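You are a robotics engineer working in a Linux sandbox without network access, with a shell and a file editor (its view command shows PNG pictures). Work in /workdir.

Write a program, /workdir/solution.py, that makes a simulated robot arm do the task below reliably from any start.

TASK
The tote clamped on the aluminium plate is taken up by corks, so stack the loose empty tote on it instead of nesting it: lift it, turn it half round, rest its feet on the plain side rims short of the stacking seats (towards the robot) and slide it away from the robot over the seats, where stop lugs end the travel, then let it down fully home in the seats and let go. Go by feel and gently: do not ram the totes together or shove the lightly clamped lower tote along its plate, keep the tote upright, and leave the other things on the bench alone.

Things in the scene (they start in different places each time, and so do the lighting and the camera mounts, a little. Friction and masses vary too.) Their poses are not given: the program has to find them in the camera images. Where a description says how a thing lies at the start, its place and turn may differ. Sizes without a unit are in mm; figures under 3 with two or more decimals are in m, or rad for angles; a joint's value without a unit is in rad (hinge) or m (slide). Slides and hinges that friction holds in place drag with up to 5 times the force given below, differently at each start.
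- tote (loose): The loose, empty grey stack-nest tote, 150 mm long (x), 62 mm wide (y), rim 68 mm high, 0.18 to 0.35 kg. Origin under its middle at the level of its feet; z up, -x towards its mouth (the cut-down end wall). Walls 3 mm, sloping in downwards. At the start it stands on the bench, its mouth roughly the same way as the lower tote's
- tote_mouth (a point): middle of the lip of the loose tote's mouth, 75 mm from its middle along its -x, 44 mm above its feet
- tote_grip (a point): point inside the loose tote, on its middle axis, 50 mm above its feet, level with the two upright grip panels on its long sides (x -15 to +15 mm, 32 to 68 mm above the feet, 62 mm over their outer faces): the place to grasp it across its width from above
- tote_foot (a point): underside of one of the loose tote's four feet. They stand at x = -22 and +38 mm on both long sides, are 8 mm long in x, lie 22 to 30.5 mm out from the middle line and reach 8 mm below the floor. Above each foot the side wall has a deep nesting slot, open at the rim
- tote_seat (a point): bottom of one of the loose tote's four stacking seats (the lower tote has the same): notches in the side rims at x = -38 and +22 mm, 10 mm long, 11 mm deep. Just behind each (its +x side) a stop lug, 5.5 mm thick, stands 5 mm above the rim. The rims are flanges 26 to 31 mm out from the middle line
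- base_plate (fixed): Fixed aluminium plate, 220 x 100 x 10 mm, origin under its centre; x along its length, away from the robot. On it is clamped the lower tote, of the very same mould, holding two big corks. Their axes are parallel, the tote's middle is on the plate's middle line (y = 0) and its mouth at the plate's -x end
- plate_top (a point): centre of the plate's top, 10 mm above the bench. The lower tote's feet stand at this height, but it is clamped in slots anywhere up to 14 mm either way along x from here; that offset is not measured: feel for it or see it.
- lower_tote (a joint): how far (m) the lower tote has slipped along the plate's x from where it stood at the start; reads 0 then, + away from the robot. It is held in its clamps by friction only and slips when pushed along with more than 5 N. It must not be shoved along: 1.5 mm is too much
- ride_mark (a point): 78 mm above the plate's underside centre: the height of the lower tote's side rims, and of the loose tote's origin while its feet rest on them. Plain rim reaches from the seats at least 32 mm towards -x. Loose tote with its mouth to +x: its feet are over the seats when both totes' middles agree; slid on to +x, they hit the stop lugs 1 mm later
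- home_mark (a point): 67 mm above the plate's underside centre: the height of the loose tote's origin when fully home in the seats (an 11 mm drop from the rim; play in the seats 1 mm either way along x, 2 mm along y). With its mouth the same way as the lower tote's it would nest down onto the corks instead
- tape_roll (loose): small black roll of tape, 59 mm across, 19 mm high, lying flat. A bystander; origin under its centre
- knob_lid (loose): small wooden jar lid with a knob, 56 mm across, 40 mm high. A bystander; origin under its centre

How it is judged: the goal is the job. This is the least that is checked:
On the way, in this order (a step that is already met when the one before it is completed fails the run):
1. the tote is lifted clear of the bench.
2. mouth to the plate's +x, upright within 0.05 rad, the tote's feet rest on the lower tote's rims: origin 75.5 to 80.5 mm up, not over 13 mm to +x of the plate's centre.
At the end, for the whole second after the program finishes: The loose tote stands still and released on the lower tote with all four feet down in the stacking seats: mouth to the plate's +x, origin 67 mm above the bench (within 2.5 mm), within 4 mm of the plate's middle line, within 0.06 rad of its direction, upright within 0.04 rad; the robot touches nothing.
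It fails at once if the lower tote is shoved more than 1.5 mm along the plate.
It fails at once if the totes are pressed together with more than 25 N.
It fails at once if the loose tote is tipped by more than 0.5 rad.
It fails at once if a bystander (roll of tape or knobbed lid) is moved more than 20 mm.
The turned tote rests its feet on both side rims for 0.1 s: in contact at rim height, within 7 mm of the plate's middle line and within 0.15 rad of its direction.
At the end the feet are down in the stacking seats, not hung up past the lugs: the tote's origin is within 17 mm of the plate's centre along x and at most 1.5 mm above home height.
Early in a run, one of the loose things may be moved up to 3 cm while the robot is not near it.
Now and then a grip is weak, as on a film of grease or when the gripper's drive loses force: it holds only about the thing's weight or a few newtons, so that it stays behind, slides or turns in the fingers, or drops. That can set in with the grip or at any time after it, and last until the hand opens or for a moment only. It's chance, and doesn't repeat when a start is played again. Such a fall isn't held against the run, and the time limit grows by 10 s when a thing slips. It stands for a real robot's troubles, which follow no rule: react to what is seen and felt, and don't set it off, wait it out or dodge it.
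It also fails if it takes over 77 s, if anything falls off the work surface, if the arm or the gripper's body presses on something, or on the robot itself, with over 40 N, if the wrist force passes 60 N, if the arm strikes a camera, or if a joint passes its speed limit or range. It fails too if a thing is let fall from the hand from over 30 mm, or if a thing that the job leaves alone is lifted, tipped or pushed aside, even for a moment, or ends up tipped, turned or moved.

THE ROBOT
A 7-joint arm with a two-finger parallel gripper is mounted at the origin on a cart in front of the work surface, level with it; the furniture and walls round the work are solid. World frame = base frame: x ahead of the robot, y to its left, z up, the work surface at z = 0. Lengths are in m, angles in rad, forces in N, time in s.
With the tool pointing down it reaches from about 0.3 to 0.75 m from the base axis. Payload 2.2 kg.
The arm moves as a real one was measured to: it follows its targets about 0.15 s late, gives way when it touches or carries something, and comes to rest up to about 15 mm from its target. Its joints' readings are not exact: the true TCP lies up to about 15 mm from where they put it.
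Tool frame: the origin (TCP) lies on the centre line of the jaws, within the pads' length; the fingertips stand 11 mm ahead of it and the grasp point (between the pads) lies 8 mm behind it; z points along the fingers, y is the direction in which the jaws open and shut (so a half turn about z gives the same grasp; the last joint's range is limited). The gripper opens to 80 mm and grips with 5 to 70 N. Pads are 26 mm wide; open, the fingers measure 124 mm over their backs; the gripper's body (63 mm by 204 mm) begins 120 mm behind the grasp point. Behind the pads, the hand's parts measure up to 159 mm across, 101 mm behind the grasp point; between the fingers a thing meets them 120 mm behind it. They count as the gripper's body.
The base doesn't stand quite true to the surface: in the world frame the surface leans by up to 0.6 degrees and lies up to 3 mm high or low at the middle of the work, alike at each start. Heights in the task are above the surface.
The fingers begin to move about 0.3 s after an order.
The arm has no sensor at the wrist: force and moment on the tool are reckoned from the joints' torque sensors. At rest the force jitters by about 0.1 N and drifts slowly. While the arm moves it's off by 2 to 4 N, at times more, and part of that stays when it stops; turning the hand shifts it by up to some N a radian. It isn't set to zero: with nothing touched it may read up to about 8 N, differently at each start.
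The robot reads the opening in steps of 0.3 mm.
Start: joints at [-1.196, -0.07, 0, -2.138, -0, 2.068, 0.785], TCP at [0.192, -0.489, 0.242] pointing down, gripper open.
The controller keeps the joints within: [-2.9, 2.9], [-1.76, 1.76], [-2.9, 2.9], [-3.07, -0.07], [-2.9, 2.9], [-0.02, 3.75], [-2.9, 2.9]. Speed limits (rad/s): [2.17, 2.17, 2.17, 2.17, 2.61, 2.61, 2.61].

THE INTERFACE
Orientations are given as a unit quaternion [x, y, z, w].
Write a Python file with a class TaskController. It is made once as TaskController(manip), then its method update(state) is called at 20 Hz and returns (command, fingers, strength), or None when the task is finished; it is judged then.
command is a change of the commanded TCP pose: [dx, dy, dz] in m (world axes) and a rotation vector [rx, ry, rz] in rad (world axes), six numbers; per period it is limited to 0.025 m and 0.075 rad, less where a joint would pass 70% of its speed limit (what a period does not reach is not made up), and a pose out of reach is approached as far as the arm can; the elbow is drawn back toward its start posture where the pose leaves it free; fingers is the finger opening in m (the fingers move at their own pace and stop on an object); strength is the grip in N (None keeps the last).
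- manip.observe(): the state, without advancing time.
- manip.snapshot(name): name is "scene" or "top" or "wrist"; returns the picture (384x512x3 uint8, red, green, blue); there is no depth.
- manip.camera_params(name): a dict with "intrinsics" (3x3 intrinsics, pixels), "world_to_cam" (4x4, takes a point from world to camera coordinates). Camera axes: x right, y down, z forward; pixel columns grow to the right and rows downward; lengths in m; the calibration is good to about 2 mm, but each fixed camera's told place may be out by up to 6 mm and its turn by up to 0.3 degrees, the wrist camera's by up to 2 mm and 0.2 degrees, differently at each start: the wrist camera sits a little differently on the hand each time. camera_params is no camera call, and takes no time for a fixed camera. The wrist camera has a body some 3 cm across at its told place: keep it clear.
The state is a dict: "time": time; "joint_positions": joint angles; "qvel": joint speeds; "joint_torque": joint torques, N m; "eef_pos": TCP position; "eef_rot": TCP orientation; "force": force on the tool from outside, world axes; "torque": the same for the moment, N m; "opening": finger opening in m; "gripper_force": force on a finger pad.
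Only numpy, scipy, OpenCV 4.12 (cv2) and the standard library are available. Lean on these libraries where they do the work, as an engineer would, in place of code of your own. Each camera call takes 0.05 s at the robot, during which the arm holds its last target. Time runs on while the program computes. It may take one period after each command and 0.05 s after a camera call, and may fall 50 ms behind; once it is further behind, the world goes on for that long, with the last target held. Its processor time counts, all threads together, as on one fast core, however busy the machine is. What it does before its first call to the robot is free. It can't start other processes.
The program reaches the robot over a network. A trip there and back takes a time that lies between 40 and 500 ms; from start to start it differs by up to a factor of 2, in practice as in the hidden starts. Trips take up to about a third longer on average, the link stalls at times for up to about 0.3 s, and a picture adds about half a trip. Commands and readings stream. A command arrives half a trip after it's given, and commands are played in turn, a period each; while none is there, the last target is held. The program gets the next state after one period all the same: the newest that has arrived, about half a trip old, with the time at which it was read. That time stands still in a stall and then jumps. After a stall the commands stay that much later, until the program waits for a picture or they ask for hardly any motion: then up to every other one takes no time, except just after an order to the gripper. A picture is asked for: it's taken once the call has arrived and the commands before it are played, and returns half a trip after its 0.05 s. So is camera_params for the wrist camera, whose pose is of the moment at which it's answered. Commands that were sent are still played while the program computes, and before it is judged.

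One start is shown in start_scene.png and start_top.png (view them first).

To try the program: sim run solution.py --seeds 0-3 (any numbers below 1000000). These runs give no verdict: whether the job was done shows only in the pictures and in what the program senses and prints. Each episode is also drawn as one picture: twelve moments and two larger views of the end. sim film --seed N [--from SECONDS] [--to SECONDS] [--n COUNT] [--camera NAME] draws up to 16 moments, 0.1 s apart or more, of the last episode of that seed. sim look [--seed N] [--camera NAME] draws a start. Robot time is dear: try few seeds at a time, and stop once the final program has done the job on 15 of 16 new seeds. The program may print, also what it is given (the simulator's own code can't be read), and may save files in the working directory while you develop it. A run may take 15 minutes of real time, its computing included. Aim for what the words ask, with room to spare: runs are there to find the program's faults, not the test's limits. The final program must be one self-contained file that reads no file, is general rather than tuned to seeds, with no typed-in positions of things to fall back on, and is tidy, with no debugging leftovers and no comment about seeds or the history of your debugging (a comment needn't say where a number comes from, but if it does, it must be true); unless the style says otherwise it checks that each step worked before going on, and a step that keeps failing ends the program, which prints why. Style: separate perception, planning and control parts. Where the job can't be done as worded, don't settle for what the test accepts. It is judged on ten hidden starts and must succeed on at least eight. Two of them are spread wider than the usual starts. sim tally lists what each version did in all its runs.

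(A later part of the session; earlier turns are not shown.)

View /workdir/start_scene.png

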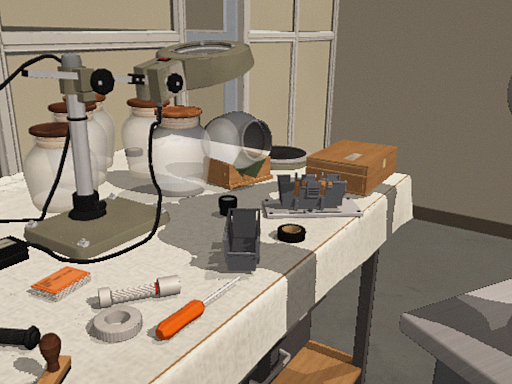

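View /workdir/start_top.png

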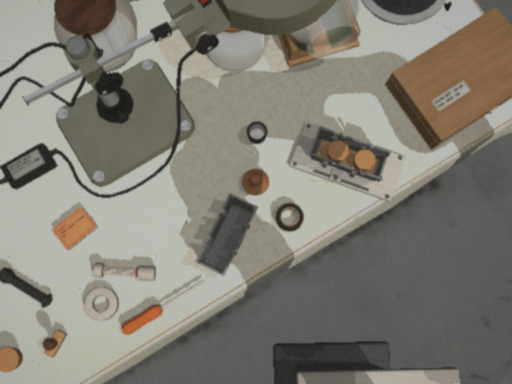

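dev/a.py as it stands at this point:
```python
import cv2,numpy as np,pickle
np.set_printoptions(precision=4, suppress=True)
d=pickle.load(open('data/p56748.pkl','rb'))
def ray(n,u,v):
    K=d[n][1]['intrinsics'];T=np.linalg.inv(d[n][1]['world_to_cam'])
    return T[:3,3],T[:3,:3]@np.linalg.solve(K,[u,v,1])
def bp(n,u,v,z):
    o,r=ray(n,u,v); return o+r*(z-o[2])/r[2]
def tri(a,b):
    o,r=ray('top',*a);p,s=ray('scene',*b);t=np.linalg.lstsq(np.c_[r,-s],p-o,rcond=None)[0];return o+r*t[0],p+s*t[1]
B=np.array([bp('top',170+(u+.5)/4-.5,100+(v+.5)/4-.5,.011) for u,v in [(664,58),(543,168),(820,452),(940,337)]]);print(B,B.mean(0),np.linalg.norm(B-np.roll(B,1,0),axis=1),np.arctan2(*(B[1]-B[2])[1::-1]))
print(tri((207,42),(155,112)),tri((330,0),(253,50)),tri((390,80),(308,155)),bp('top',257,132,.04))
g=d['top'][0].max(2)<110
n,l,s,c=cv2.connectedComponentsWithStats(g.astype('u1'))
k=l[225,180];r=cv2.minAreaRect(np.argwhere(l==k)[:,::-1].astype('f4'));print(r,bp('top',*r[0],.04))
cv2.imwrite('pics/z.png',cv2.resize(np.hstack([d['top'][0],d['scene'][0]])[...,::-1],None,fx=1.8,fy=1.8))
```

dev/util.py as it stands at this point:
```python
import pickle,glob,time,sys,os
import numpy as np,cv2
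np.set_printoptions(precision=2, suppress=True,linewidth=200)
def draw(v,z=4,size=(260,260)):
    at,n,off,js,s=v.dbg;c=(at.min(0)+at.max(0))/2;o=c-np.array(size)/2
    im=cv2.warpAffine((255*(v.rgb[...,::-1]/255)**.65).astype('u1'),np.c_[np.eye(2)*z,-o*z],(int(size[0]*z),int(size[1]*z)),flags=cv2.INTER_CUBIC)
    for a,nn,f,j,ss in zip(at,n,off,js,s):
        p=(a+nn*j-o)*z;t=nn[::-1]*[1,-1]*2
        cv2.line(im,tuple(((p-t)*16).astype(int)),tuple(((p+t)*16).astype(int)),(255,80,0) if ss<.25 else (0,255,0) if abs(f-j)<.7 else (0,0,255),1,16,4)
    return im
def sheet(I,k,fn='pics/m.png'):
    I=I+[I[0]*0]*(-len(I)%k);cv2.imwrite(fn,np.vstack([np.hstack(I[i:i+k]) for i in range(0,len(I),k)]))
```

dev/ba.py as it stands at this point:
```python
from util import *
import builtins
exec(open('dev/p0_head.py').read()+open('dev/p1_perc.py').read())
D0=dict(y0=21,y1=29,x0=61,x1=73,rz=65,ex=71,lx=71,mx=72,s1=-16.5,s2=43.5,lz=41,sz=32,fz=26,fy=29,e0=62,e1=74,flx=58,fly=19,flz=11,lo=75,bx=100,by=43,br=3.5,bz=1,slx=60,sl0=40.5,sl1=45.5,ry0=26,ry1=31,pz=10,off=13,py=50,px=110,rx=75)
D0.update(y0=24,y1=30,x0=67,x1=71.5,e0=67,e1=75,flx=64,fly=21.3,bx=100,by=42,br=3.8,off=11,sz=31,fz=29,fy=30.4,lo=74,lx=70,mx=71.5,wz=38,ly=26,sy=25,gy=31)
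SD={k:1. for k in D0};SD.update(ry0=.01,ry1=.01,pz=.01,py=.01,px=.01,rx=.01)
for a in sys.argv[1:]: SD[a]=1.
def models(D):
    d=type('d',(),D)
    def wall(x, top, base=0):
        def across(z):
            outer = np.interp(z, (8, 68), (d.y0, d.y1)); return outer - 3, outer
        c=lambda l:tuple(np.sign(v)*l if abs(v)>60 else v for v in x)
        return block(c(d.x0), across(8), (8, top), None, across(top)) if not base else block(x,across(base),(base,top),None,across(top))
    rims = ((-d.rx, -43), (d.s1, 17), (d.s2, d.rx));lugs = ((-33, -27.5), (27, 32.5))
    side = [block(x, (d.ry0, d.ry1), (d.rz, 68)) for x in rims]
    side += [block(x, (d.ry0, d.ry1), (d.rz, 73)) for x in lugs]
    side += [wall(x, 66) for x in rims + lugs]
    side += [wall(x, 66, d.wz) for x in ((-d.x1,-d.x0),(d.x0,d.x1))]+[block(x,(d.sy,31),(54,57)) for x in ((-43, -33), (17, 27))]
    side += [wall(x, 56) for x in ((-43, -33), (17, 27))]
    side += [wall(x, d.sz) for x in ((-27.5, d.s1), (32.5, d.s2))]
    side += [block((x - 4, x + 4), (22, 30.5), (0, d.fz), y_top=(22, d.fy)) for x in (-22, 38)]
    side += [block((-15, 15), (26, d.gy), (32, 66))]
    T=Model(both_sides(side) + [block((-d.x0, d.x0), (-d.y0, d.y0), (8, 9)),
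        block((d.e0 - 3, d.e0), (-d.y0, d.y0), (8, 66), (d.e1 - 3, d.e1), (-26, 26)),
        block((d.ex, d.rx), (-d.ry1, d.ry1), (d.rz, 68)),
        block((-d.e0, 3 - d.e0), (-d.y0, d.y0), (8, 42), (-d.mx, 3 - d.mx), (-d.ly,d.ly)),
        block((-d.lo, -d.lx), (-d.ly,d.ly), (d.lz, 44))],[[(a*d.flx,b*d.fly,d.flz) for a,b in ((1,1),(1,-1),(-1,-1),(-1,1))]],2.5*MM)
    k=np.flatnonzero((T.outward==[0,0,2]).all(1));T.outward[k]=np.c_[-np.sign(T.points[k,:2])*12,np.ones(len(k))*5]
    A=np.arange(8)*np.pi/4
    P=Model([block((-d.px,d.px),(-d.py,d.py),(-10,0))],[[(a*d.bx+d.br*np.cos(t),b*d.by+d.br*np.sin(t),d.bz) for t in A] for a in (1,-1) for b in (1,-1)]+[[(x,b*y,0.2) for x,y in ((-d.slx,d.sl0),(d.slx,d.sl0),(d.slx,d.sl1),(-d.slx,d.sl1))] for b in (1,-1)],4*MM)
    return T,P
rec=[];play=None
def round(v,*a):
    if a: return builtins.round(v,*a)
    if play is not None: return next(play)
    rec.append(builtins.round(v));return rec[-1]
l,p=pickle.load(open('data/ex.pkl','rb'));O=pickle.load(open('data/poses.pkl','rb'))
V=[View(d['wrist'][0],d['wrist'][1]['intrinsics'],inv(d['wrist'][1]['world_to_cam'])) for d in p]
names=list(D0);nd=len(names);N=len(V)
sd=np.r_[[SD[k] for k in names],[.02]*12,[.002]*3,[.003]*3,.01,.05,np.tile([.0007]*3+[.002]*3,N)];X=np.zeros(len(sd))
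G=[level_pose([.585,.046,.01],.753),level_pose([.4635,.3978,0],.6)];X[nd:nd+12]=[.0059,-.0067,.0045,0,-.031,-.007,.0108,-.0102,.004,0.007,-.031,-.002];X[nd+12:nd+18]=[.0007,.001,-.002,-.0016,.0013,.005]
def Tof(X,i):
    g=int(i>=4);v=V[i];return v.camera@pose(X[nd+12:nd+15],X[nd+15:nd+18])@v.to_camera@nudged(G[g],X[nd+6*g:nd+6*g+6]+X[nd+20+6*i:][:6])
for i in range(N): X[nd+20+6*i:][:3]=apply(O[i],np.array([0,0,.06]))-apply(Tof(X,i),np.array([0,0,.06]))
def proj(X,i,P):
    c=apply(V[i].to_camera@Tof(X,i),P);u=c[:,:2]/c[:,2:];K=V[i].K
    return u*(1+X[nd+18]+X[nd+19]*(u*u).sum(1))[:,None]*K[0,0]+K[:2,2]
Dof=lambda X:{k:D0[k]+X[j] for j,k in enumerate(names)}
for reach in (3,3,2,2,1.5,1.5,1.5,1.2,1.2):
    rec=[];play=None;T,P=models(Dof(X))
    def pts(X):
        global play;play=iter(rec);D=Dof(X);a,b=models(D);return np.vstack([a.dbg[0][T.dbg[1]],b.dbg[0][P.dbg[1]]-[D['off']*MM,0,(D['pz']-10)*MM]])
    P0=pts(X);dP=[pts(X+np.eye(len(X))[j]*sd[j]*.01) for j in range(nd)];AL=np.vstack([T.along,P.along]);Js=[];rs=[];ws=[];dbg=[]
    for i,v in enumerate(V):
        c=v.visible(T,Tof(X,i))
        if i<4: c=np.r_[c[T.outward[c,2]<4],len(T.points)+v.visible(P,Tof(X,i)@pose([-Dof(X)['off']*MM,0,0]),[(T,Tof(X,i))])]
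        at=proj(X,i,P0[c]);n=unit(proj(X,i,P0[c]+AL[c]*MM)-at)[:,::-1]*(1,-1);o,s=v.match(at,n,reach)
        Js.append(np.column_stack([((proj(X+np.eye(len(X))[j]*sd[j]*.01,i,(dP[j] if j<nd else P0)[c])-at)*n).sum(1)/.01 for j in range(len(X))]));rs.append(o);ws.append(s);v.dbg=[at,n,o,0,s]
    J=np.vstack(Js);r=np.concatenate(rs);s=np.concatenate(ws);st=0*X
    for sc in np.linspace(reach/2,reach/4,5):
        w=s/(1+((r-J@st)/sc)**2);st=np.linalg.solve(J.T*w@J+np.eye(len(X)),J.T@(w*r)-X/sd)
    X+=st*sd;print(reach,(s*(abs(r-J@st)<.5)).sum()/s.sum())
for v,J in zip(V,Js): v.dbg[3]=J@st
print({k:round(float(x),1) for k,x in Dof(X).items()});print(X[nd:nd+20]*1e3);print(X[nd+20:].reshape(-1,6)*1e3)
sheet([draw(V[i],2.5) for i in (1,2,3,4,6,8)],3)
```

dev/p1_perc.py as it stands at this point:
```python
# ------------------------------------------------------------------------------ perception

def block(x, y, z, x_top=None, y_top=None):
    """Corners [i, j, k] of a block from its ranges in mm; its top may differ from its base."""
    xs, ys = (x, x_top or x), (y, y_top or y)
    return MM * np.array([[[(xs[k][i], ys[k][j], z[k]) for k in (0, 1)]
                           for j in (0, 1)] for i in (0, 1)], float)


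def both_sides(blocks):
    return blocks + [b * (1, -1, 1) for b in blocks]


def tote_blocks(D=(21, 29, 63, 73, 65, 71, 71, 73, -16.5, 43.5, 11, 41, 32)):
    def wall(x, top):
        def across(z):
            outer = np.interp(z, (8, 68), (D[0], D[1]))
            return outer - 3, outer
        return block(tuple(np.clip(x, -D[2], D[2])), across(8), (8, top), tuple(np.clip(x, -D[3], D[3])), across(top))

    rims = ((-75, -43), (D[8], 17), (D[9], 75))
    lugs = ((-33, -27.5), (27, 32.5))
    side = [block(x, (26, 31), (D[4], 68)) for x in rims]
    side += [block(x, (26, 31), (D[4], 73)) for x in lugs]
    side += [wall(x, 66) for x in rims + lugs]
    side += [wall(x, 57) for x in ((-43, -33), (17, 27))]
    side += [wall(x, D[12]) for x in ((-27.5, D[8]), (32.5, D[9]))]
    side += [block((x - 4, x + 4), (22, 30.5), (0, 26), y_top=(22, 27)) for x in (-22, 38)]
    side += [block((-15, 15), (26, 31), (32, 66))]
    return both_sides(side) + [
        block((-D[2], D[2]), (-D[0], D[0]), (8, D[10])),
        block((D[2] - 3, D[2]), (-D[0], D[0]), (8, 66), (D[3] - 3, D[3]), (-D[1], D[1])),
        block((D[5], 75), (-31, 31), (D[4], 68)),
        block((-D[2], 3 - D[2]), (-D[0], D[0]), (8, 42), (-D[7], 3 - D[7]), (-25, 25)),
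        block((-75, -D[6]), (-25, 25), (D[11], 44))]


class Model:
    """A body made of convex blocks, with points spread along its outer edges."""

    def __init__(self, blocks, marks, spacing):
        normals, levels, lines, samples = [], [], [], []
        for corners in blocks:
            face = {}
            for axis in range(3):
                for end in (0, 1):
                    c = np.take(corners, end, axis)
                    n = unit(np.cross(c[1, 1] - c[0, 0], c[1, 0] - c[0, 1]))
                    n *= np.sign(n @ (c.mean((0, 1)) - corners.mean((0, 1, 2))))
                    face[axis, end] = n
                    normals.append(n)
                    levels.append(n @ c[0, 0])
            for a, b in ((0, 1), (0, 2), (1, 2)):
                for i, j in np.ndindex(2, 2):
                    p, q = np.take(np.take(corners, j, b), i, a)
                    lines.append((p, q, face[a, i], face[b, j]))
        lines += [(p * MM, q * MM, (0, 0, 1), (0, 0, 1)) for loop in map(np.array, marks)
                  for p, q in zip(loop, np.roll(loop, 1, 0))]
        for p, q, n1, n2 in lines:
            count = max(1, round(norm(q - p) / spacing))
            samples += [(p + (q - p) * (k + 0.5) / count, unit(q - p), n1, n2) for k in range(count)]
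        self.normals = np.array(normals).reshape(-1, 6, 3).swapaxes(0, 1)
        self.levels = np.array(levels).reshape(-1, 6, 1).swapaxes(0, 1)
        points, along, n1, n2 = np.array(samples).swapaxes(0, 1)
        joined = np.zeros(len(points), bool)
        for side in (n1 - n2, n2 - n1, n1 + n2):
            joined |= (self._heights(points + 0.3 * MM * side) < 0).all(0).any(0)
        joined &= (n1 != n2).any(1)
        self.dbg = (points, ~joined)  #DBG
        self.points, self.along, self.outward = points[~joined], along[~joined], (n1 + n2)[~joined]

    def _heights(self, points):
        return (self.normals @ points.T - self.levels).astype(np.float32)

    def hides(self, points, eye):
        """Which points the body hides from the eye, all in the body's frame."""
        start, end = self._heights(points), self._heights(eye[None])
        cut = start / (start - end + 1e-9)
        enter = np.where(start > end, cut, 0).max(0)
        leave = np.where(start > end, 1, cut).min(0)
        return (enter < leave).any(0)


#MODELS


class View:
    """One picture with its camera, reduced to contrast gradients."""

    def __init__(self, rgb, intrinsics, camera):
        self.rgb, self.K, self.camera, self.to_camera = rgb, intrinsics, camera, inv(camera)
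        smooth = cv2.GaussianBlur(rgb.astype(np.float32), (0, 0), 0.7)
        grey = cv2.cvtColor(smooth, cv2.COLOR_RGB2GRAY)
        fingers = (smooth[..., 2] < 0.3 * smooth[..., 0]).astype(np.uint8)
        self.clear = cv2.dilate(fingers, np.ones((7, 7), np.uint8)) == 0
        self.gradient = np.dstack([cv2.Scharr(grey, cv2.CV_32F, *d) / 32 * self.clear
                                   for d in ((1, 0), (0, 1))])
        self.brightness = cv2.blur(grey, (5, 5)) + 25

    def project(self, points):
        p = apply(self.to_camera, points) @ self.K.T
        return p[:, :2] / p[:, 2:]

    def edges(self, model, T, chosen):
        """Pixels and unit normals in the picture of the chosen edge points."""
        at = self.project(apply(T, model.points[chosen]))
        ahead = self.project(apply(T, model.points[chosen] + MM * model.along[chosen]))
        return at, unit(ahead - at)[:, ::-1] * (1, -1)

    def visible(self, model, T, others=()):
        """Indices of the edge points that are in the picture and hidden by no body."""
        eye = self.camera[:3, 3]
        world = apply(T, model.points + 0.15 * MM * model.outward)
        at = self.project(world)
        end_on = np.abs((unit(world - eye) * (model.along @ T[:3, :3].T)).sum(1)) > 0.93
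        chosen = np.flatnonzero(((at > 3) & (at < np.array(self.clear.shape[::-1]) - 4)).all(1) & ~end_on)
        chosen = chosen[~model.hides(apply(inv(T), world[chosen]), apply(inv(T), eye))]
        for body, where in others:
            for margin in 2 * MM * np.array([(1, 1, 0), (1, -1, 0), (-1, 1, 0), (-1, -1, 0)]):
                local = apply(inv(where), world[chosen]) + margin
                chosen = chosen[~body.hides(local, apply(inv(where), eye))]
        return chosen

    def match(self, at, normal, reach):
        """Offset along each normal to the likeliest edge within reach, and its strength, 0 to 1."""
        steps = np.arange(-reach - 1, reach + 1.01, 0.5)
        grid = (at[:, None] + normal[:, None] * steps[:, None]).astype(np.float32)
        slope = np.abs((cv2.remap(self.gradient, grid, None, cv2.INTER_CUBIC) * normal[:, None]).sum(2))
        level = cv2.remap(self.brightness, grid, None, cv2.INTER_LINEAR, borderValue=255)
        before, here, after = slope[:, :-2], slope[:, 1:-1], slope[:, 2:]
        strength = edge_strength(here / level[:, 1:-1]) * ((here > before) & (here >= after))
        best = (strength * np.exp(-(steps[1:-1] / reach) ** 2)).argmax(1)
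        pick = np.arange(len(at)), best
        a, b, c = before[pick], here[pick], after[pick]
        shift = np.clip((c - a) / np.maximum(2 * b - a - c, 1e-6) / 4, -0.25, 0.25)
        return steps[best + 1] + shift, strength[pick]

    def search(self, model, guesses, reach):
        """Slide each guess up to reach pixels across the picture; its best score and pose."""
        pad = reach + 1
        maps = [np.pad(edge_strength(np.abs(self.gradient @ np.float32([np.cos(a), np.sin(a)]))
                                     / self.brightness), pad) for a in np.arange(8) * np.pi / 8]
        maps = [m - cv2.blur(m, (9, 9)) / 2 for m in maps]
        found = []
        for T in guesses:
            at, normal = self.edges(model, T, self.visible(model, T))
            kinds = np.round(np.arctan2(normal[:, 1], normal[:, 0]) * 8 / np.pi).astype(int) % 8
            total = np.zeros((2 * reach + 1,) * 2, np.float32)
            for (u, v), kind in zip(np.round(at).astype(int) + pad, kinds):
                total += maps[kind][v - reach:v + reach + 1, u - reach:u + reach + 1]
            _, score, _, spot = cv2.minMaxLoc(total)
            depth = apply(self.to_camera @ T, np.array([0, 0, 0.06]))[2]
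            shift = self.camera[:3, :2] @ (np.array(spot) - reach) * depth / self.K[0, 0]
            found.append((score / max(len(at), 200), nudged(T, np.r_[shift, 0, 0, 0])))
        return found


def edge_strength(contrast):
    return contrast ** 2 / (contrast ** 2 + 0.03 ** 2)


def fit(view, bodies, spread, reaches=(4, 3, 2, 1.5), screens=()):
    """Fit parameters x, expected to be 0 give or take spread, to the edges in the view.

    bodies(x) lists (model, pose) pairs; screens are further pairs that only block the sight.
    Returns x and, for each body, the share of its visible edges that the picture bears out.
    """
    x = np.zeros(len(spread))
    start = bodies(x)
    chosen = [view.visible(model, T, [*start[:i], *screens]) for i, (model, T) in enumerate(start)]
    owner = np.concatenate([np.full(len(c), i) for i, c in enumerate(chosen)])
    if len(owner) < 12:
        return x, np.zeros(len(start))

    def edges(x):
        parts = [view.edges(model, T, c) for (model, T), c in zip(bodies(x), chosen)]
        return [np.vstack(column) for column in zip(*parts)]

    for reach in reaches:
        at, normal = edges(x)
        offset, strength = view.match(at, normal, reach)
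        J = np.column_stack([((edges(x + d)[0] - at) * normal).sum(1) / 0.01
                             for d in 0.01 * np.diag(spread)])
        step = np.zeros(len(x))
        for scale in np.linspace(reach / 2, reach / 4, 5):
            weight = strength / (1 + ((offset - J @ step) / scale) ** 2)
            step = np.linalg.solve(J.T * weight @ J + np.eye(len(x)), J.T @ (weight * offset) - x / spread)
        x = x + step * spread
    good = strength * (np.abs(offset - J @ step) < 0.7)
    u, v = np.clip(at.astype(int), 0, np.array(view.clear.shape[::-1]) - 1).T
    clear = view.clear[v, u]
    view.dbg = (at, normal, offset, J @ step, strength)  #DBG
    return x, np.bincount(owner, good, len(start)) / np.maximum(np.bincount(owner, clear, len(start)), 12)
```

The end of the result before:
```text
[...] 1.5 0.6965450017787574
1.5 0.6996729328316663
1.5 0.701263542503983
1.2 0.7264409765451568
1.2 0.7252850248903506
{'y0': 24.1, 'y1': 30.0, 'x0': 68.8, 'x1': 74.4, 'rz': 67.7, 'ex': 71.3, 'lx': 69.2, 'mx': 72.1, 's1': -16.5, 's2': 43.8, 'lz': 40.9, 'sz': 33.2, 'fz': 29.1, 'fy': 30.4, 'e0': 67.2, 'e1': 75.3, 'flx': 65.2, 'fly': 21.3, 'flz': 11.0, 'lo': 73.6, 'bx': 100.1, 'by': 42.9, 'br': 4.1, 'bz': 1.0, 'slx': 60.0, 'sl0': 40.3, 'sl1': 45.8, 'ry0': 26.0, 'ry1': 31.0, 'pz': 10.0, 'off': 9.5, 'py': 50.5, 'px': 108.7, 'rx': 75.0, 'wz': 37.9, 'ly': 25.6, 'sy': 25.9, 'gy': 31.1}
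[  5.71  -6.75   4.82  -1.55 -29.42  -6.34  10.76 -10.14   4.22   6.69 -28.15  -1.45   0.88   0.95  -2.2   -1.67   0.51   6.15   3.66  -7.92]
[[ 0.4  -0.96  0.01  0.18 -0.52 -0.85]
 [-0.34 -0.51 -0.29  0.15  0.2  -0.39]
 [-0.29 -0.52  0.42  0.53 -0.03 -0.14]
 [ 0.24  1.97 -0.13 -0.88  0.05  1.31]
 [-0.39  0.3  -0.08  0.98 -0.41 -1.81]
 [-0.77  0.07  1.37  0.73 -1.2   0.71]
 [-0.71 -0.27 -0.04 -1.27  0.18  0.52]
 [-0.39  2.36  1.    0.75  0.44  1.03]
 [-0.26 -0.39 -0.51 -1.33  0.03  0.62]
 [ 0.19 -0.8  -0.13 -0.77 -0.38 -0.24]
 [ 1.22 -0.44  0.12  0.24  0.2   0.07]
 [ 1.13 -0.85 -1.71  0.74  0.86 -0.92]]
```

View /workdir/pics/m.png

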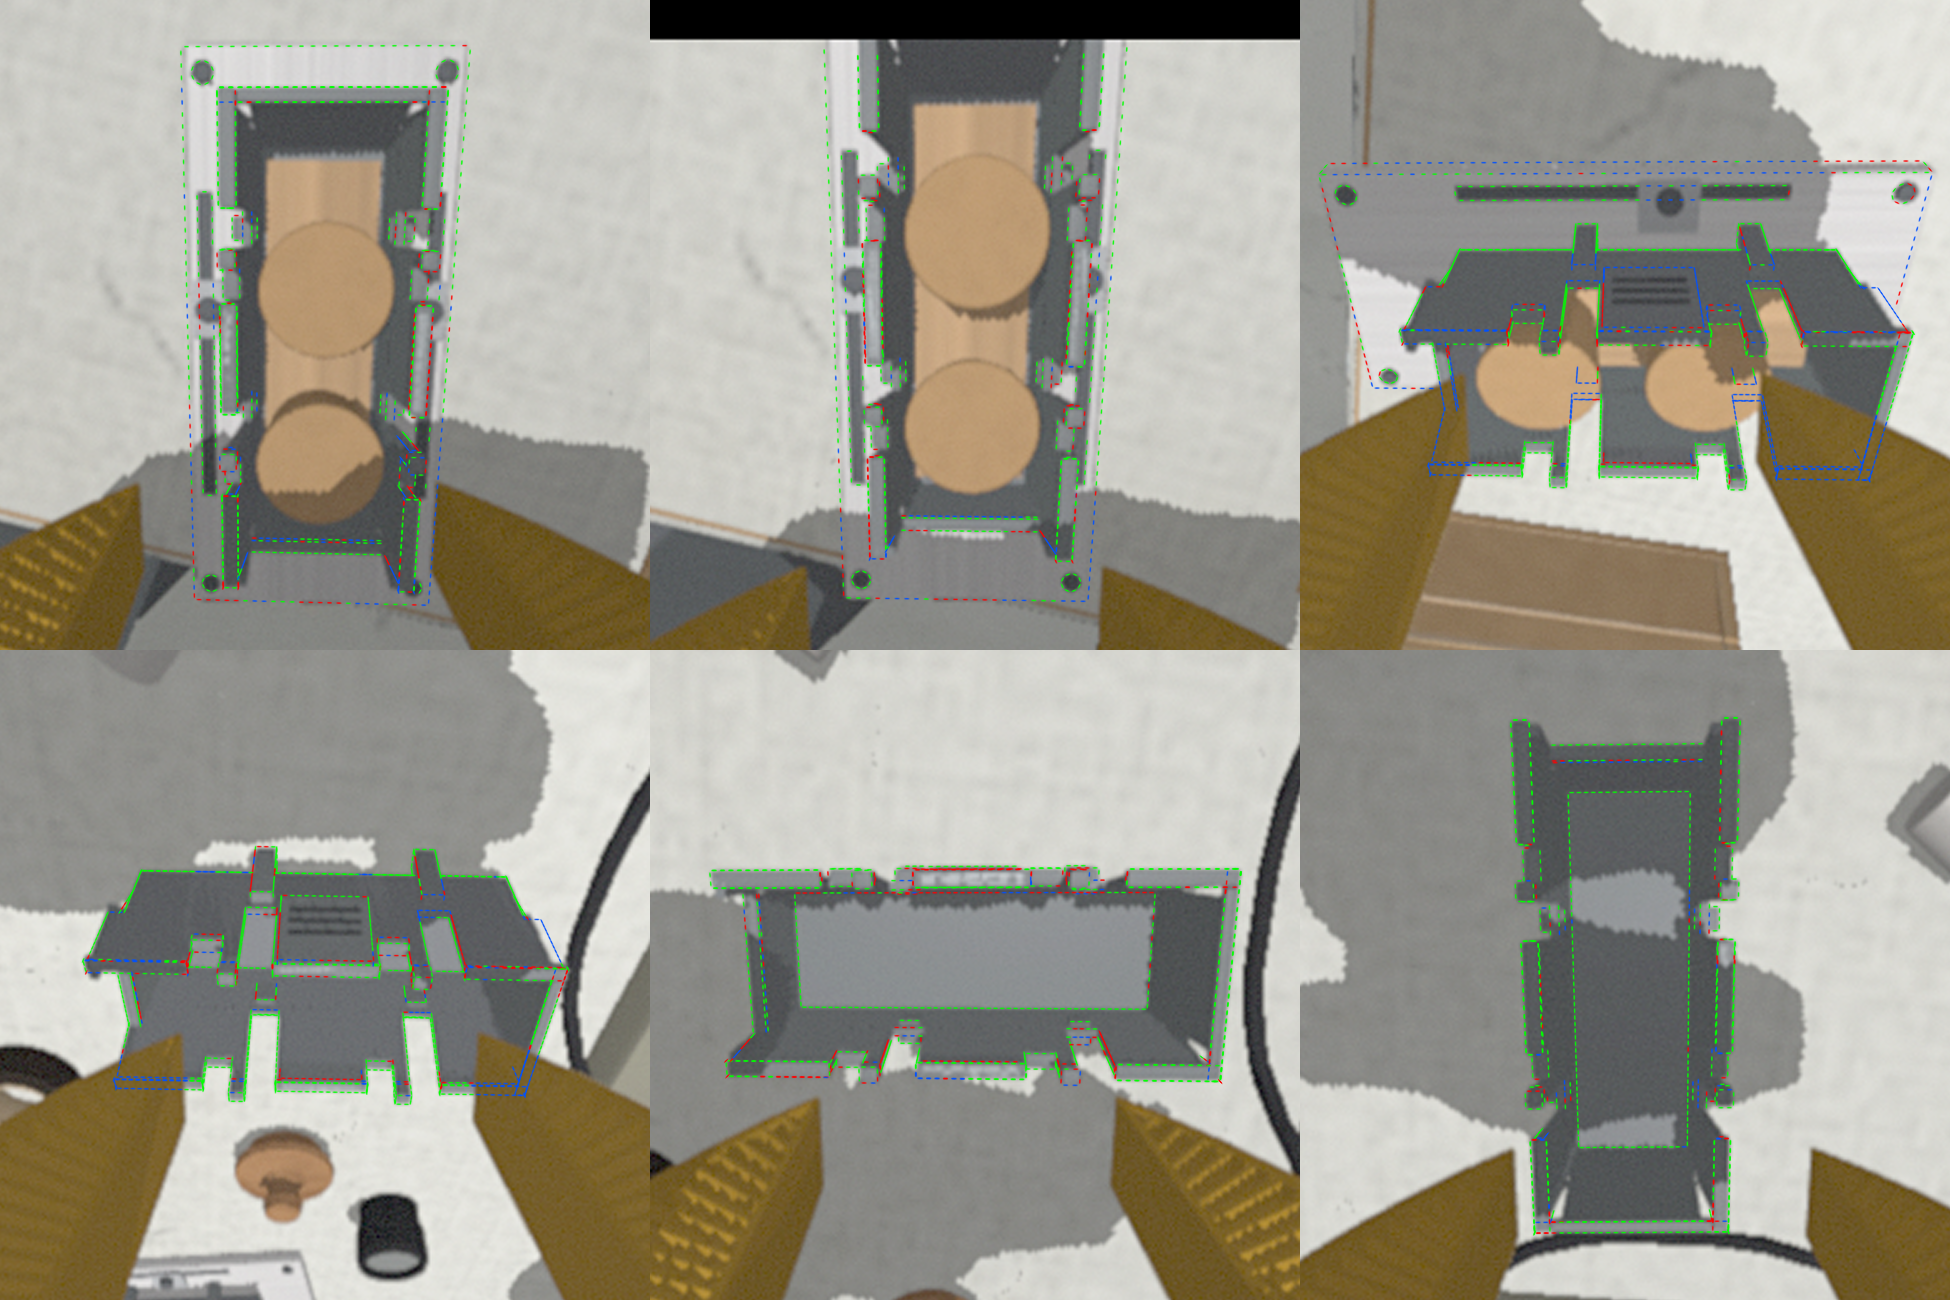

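```bash
cd /workdir; cp dev/p1_perc.py dev/p1_ba.py; python3 - <<'E'
s=open('dev/p1_perc.py').read()
a=s.index("def both_sides");b=s.index("    def _heights")
s=s[:a]+'''def rectangle(x, y, z):
    return [(x[0], y[0], z), (x[1], y[0], z), (x[1], y[1], z), (x[0], y[1], z)]


class Model:
    """Points along the outer edges of some convex blocks and along level outlines (mm)."""

    def __init__(self, blocks, outlines=(), spacing=2.5 * MM):
        normals, levels, lines, samples = [], [], [], []
        for corners in blocks:
            face = {}
            for axis, end in np.ndindex(3, 2):
                c = np.take(corners, end, axis)
                n = unit(np.cross(c[1, 1] - c[0, 0], c[1, 0] - c[0, 1]))
                n *= np.sign(n @ (c.mean((0, 1)) - corners.mean((0, 1, 2))))
                face[axis, end] = n
                normals.append(n)
                levels.append(n @ c[0, 0])
            for a, b in ((0, 1), (0, 2), (1, 2)):
                for i, j in np.ndindex(2, 2):
                    p, q = np.take(np.take(corners, j, b), i, a)
                    overhang = (b, j) == (2, 0) and p[2] > 10 * MM
                    if not overhang:
                        lines.append((p, q, face[a, i], face[b, j]))
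        for outline in outlines:
            loop = MM * np.array(outline, float)
            for p, q in zip(loop, np.roll(loop, 1, 0)):
                free = 2 * unit(loop.mean(0) - (p + q) / 2) + (0, 0, 1)
                lines.append((p, q, free, free))
        for p, q, n1, n2 in lines:
            count = max(1, round(norm(q - p) / spacing))
            samples += [(p + (q - p) * (k + 0.5) / count, unit(q - p), n1, n2) for k in range(count)]
        self.normals = np.array(normals).reshape(-1, 6, 3).swapaxes(0, 1)
        self.levels = np.array(levels).reshape(-1, 6, 1).swapaxes(0, 1)
        points, along, n1, n2 = np.array(samples).swapaxes(0, 1)
        seam = np.zeros(len(points), bool)
        for side in (n1 - n2, n2 - n1, n1 + n2):
            seam |= (self._heights(points + 0.3 * MM * side) < 0).all(0).any(0)
        keep = ~seam | (n1 == n2).all(1)
        self.points, self.along, self.outward = points[keep], along[keep], (n1 + n2)[keep]

'''+s[b:]
s=s.replace("#MODELS",'''def tote_blocks():
    def wall(x, base, top):
        low, high = np.interp((base, top), (8, 68), (24, 30))
        return block(x, (low - 3, low), (base, top), y_top=(high - 3, high))

    seats, lugs = ((-43, -33), (17, 27)), ((-33, -27.5), (27, 32.5))
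    side = [block(x, (26, 31), (65, 68)) for x in ((-75, -43), (-16.5, 17), (43.5, 75))]
    side += [block(x, (26, 31), (65, 73)) for x in lugs]
    side += [block(x, (26, 31), (54, 57)) for x in seats]
    side += [wall(x, 8, 66) for x in ((-68.8, -43), (-16.5, 17), (43.5, 68.8), *lugs)]
    side += [wall(x, 38, 66) for x in ((-74.4, -68.8), (68.8, 71))]
    side += [wall(x, 8, 56) for x in seats]
    side += [wall(x, 8, 33) for x in ((-27.5, -16.5), (32.5, 43.5))]
    side += [block((x - 4, x + 4), (22, 30.5), (0, 29)) for x in (-22, 38)]
    side += [block((-15, 15), (26, 31), (32, 66))]
    floor = block((-68, 68), (-24, 24), (8, 11))
    back = [block((64.5, 67.5), (-24, 24), (8, 66), (72, 75), (-26, 26)),
            block((71.2, 75), (-31, 31), (65, 68))]
    mouth = [block((-67.5, -64.5), (-24, 24), (8, 42), (-72, -69), (-26, 26)),
             block((-73.7, -69.2), (-26, 26), (41, 44))]
    return side + [b * (1, -1, 1) for b in side] + [floor] + back + mouth


def plate_outlines():
    """The bolt heads and the clamp slots, from the centre of the plate's top."""
    ring = np.arange(8) * np.pi / 4
    bolts = [[(x + 4.1 * np.cos(a), y + 4.1 * np.sin(a), 1) for a in ring]
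             for x in (-100, 100) for y in (-43, 43)]
    return 2 * bolts + [rectangle((-60, 60), (y - 2.75, y + 2.75), 0.2) for y in (-43, 43)]


EMPTY_TOTE = Model(tote_blocks(), [rectangle((-65, 65), (-21.3, 21.3), 11)])
FULL_TOTE = Model(tote_blocks())
PLATE = Model([], plate_outlines())''').replace("return 2 * bolts","return bolts").replace("np.arange(8) * np.pi / 4\n    bolts","np.arange(20) * np.pi / 10\n    bolts").replace("4.1 *","3.85 *")
s+='''def best_of(found):
    return max(found, key=lambda item: item[0])


def find_rectangle(top, with_corks):
    """Rough pose, either way round, of the dark tote shape within the arm's reach."""
    cell = 3 * MM
    x, y = np.meshgrid(np.arange(0.15, 0.9, cell), np.arange(-0.8, 0.8, cell))
    at = top.project(np.c_[x.ravel(), y.ravel(), np.full(x.size, 0.055)])
    plan = cv2.remap(top.rgb, at.reshape(*x.shape, 2).astype(np.float32), None, cv2.INTER_LINEAR)
    pixels = top.rgb[::4, ::4].reshape(-1, 3)
    bench = np.median(pixels[pixels.sum(1) >= np.percentile(pixels.sum(1), 70)], 0)
    plan = (plan / bench).astype(np.float32)
    cork = np.clip((plan[..., 0] - plan[..., 2]) / (plan[..., 0] + 0.1) * 5 - 0.8, 0, 1)
    dark = np.clip((0.85 - plan.mean(2)) / 0.4, 0, 1) * (1 - cork)
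    reachable = (np.abs(np.hypot(x, y) - 0.54) < 0.25).astype(np.uint8)
    u, v = np.meshgrid(*[np.arange(-33, 34) * cell / MM] * 2)
    found = []
    for yaw in np.arange(32) * np.pi / 32:
        a, b = np.abs(u * np.cos(yaw) + v * np.sin(yaw)), np.abs(v * np.cos(yaw) - u * np.sin(yaw))
        core, body, around = (a < 55) & (b < 18), (a < 75) & (b < 31), (a < 87) & (b < 43)
        core, walls, around = [m / m.sum() for m in (core, body & ~core, around & ~body)]
        kernels = ((walls - around, 1.5 * core - 1.5 * around) if with_corks
                   else (walls + 0.3 * core - 1.3 * around, -core))
        score = sum(cv2.filter2D(m, -1, k) for m, k in zip((dark, cork), kernels))
        _, peak, _, (i, j) = cv2.minMaxLoc(score, reachable)
        found.append((peak, level_pose((x[j, i], y[j, i], PLATE_HEIGHT * with_corks), yaw)))
    peak, T = best_of(found)
    top.peak = peak  #DBG
    return T if peak > 0.3 else None


def survey(top, scene, with_corks):
    """Pose of one of the totes from the fixed cameras, good to a centimetre or so, or None."""
    rough = find_rectangle(top, with_corks)
    if rough is None:
        return None
    model = FULL_TOTE if with_corks else EMPTY_TOTE
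    found = []
    for end in (0, np.pi):
        guesses = [rough @ level_pose((0, 0, 0), end + a) for a in np.linspace(-0.09, 0.09, 7)]
        score, T = best_of(top.search(model, guesses, 6))
        score += scene.search(model, [T], 8)[0][0]
        if with_corks:  # the plate's x points away from the robot
            score += 0.2 * T[:2, 0] @ unit(T[:2, 3])
        found.append((score, T))
    top.scores = [f[0] for f in found]  #DBG
    return best_of(found)[1]


def spread_of(shift, tilt, yaw):
    return np.array([shift, shift, shift, tilt, tilt, yaw])


def refine_tote(view, guess, spread, model=EMPTY_TOTE):
    """Quality and pose of the best fit close to the guess, turning it about the rim's middle."""
    rim = pose((0, 0, RIM_HEIGHT))

    def bodies(x):
        return [(model, nudged(guess @ rim, x) @ inv(rim))]

    x, quality = fit(view, bodies, spread)
    return quality[0], bodies(x)[0][1]


def find_tote(view, guesses, reach, spread, model=EMPTY_TOTE):
    """Quality and pose of the best fit within reach pixels of any of the guesses."""
    found = sorted(view.search(model, guesses, reach), key=lambda item: -item[0])
    return best_of([refine_tote(view, T, spread, model) for _, T in found[:3]])


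def variations(T, heights, yaws):
    return [T @ level_pose((0, 0, z * MM), a) for z in heights for a in yaws]


def measure_lower(view, rough):
    """Quality and pose of the lower tote, seen unobstructed, and its offset along the plate."""
    guesses = variations(rough, (-14, -7, 0, 7, 14), (-0.05, -0.025, 0, 0.025, 0.05))
    _, tote = find_tote(view, guesses, 40, spread_of(0.01, 0.01, 0.05), FULL_TOTE)
    _, plate = view.search(PLATE, [tote], 20)[0]
    offset = -(inv(tote) @ plate)[0, 3]
    for _ in range(2):
        quality, tote, offset = refine_lower(view, tote, offset, np.r_[spread_of(0.01, 0.03, 0.03), 0.01])
    return quality, tote, offset


def refine_lower(view, tote, offset, spread, screens=()):
    """The same from a close guess; the plate's marks fix the tilt and help when it's part hidden."""
    def bodies(x):
        T = nudged(tote, x[:6])
        return [(FULL_TOTE, T), (PLATE, T @ pose((-offset - x[6], 0, 0)))]

    x, quality = fit(view, bodies, spread, screens=screens)
    return quality.mean(), bodies(x)[0][1], offset + x[6]


'''
open('dev/p1_perc.py','w').write(s)
h=open('dev/p0_head.py').read()
h=h.replace("MM = 1e-3\n","MM = 1e-3\nPLATE_HEIGHT = 10 * MM\nRIM_HEIGHT = 68 * MM\nSEAT_HEIGHT = 57 * MM\nTOTE_WIDTH = 62 * MM\n");open('dev/p0_head.py','w').write(h)
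E
cat > dev/t2.py <<'E'
from util import *
exec(open('dev/p0_head.py').read()+open('dev/p1_perc.py').read())
mk=lambda a:View(a[0],a[1]['intrinsics'],inv(a[1]['world_to_cam']))
I=[]
for f in sorted(glob.glob('data/p[0-9]*.pkl'),key=os.path.getmtime):
    d=pickle.load(open(f,'rb'));t0=time.process_time();t,s=mk(d['top']),mk(d['scene']);im=cv2.resize(t.rgb[90:290,130:430,::-1],None,fx=1.6,fy=1.6);o=[]
    for c in (1,0):
        T=survey(t,s,c);o+=[T[:2,3]*1e3,round(yaw_of(T),2),round(t.peak,2),np.array(t.scores)]
        p=((t.project(apply(T,np.array([[0,0,.06],[-.075,0,.06]])))-[130,90])*1.6).astype(int);cv2.arrowedLine(im,tuple(p[0]),tuple(p[1]),(0,0,255),1)
    print(*o,round(time.process_time()-t0,2));u,v=s.project(T[None,:3,3])[0].astype(int)
    I.append(np.vstack([im,cv2.resize(s.rgb[v-52:v+18,u-80:u+80,::-1],None,fx=3,fy=3)]))
sheet(I,4)
l,p=pickle.load(open('data/ex.pkl','rb'))
for i,d in enumerate(p):
    v=mk(d['wrist']);t0=time.process_time();G=level_pose([.585,.046,.01],.753) if i<4 else level_pose([.4635,.3978,0],.6)
    if i<4: q,T,o=measure_lower(v,G)
    else:
        g=nudged(G,np.array([0,0,0,0,-.03,0]));q,T=find_tote(v,variations(g,(0,6),(-.04,0,.04)),45,spread_of(.01,.01,.05));o=find_tote(v,variations(g@HALF_TURN,(0,6),(-.04,0,.04)),45,spread_of(.01,.01,.05))[0]
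    print(i,round(q,2),difference(T,G)*1e3,o,time.process_time()-t0)
E
OMP_NUM_THREADS=1 python3 dev/t2.py
```

View /workdir/pics/m.png

```text
[582.84  43.01] 0.76 1.95 [1.21 0.73] [463.89 403.88] 0.59 0.77 [0.94 0.8 ] 0.67
[557.94  44.02] 0.79 1.83 [1.1  0.68] [511.96 312.94] 1.37 0.82 [1.03 0.92] 0.66
[559.05  89.09] 1.24 1.75 [1.12 0.79] [482.18 322.07] -2.06 0.71 [0.81 0.98] 0.66
[534.  22.] 1.04 1.87 [1.12 0.84] [513.02 323.98] -1.84 0.73 [0.97 1.09] 0.66
[634.86  64.98] 0.79 1.91 [1.21 0.76] [471. 310.] 2.48 0.73 [1.01 0.87] 0.67
[644.96  37.99] 0.88 1.78 [1.19 0.78] [495. 355.] -0.98 0.79 [0.9  1.05] 0.65
[576.  52.] 0.95 1.77 [1.21 0.76] [411. 352.] 1.25 0.65 [1.01 0.86] 0.64
[647.97  50.04] 0.85 1.8 [1.21 0.8 ] [462.82 341.88] -0.2 0.92 [0.92 0.99] 0.64
[558.  97.] 1.12 1.92 [1.17 0.82] [460.08 352.05] 1.44 0.61 [1.06 0.92] 0.65
[596.94  50.  ] 0.82 1.82 [1.14 0.73] [522. 286.] -1.01 0.85 [0.81 0.96] 0.66
[621.  64.] 1.15 1.76 [1.21 0.85] [173.56 470.94] -1.05 0.57 [0.37 0.37] 0.66
[528.02  47.06] 0.78 1.85 [1.2  0.74] [416.98 224.92] 2.1 0.84 [1.05 0.85] 0.66
[548.    86.06] 0.85 1.94 [1.23 0.83] [415.11 268.99] 2.75 0.94 [1.   0.91] 0.65
[612.99  63.12] 1.18 1.79 [1.11 0.81] [439.11 400.04] -1.24 0.86 [0.83 1.  ] 0.67
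[607.08  46.02] 0.79 1.84 [1.2  0.73] [413.99 245.08] -0.98 0.59 [0.87 0.98] 0.66
[621.99  60.12] 0.88 1.81 [1.18 0.75] [471. 421.] 1.4 0.81 [1.03 0.85] 0.65
0 0.81 [  6.26  -9.52   7.76  -7.53 -27.25 -13.66] 0.009025609552684133 0.10903920799999867
1 0.76 [  5.56  -8.88   7.32  -6.32 -26.88 -12.78] 0.00914464338238447 0.11153113800000014
2 0.79 [  5.89  -8.93   8.24  -6.45 -27.43 -12.15] 0.00921705542428454 0.0937927639999998
3 0.75 [  6.27  -3.51   8.11  -1.82 -32.79  -8.08] 0.008984024782706285 0.19075647700000076
4 0.74 [ 10.68  -8.3    7.35   8.34 -32.26  -9.59] 0.43639920334172133 0.1365358170000004
5 0.69 [  9.54  -7.67   8.59  12.75 -37.34   2.26] 0.4379339746306798 0.12183586299999938
6 0.67 [ 11.44 -10.5    6.87  -0.67 -26.33  -7.45] 0.4483638354225679 0.09454968400000041
7 0.58 [  8.92  -7.01   8.5   14.54 -26.03  -4.29] 0.43069950249244865 0.1194143840000006
8 0.72 [ 10.32  -9.28   6.63   2.77 -27.    -7.08] 0.48679624631104046 0.08978800500000084
9 0.67 [ 11.11  -9.92   7.05   3.85 -30.38  -7.8 ] 0.484942905051071 0.1045000800000011
10 0.66 [ 11.35  -9.54   7.46   8.56 -29.4   -7.11] 0.5080695483422026 0.10539999000000044
11 0.67 [ 10.78 -10.34   4.97   7.25 -26.05  -8.12] 0.4611349155763231 0.10384900999999935
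```

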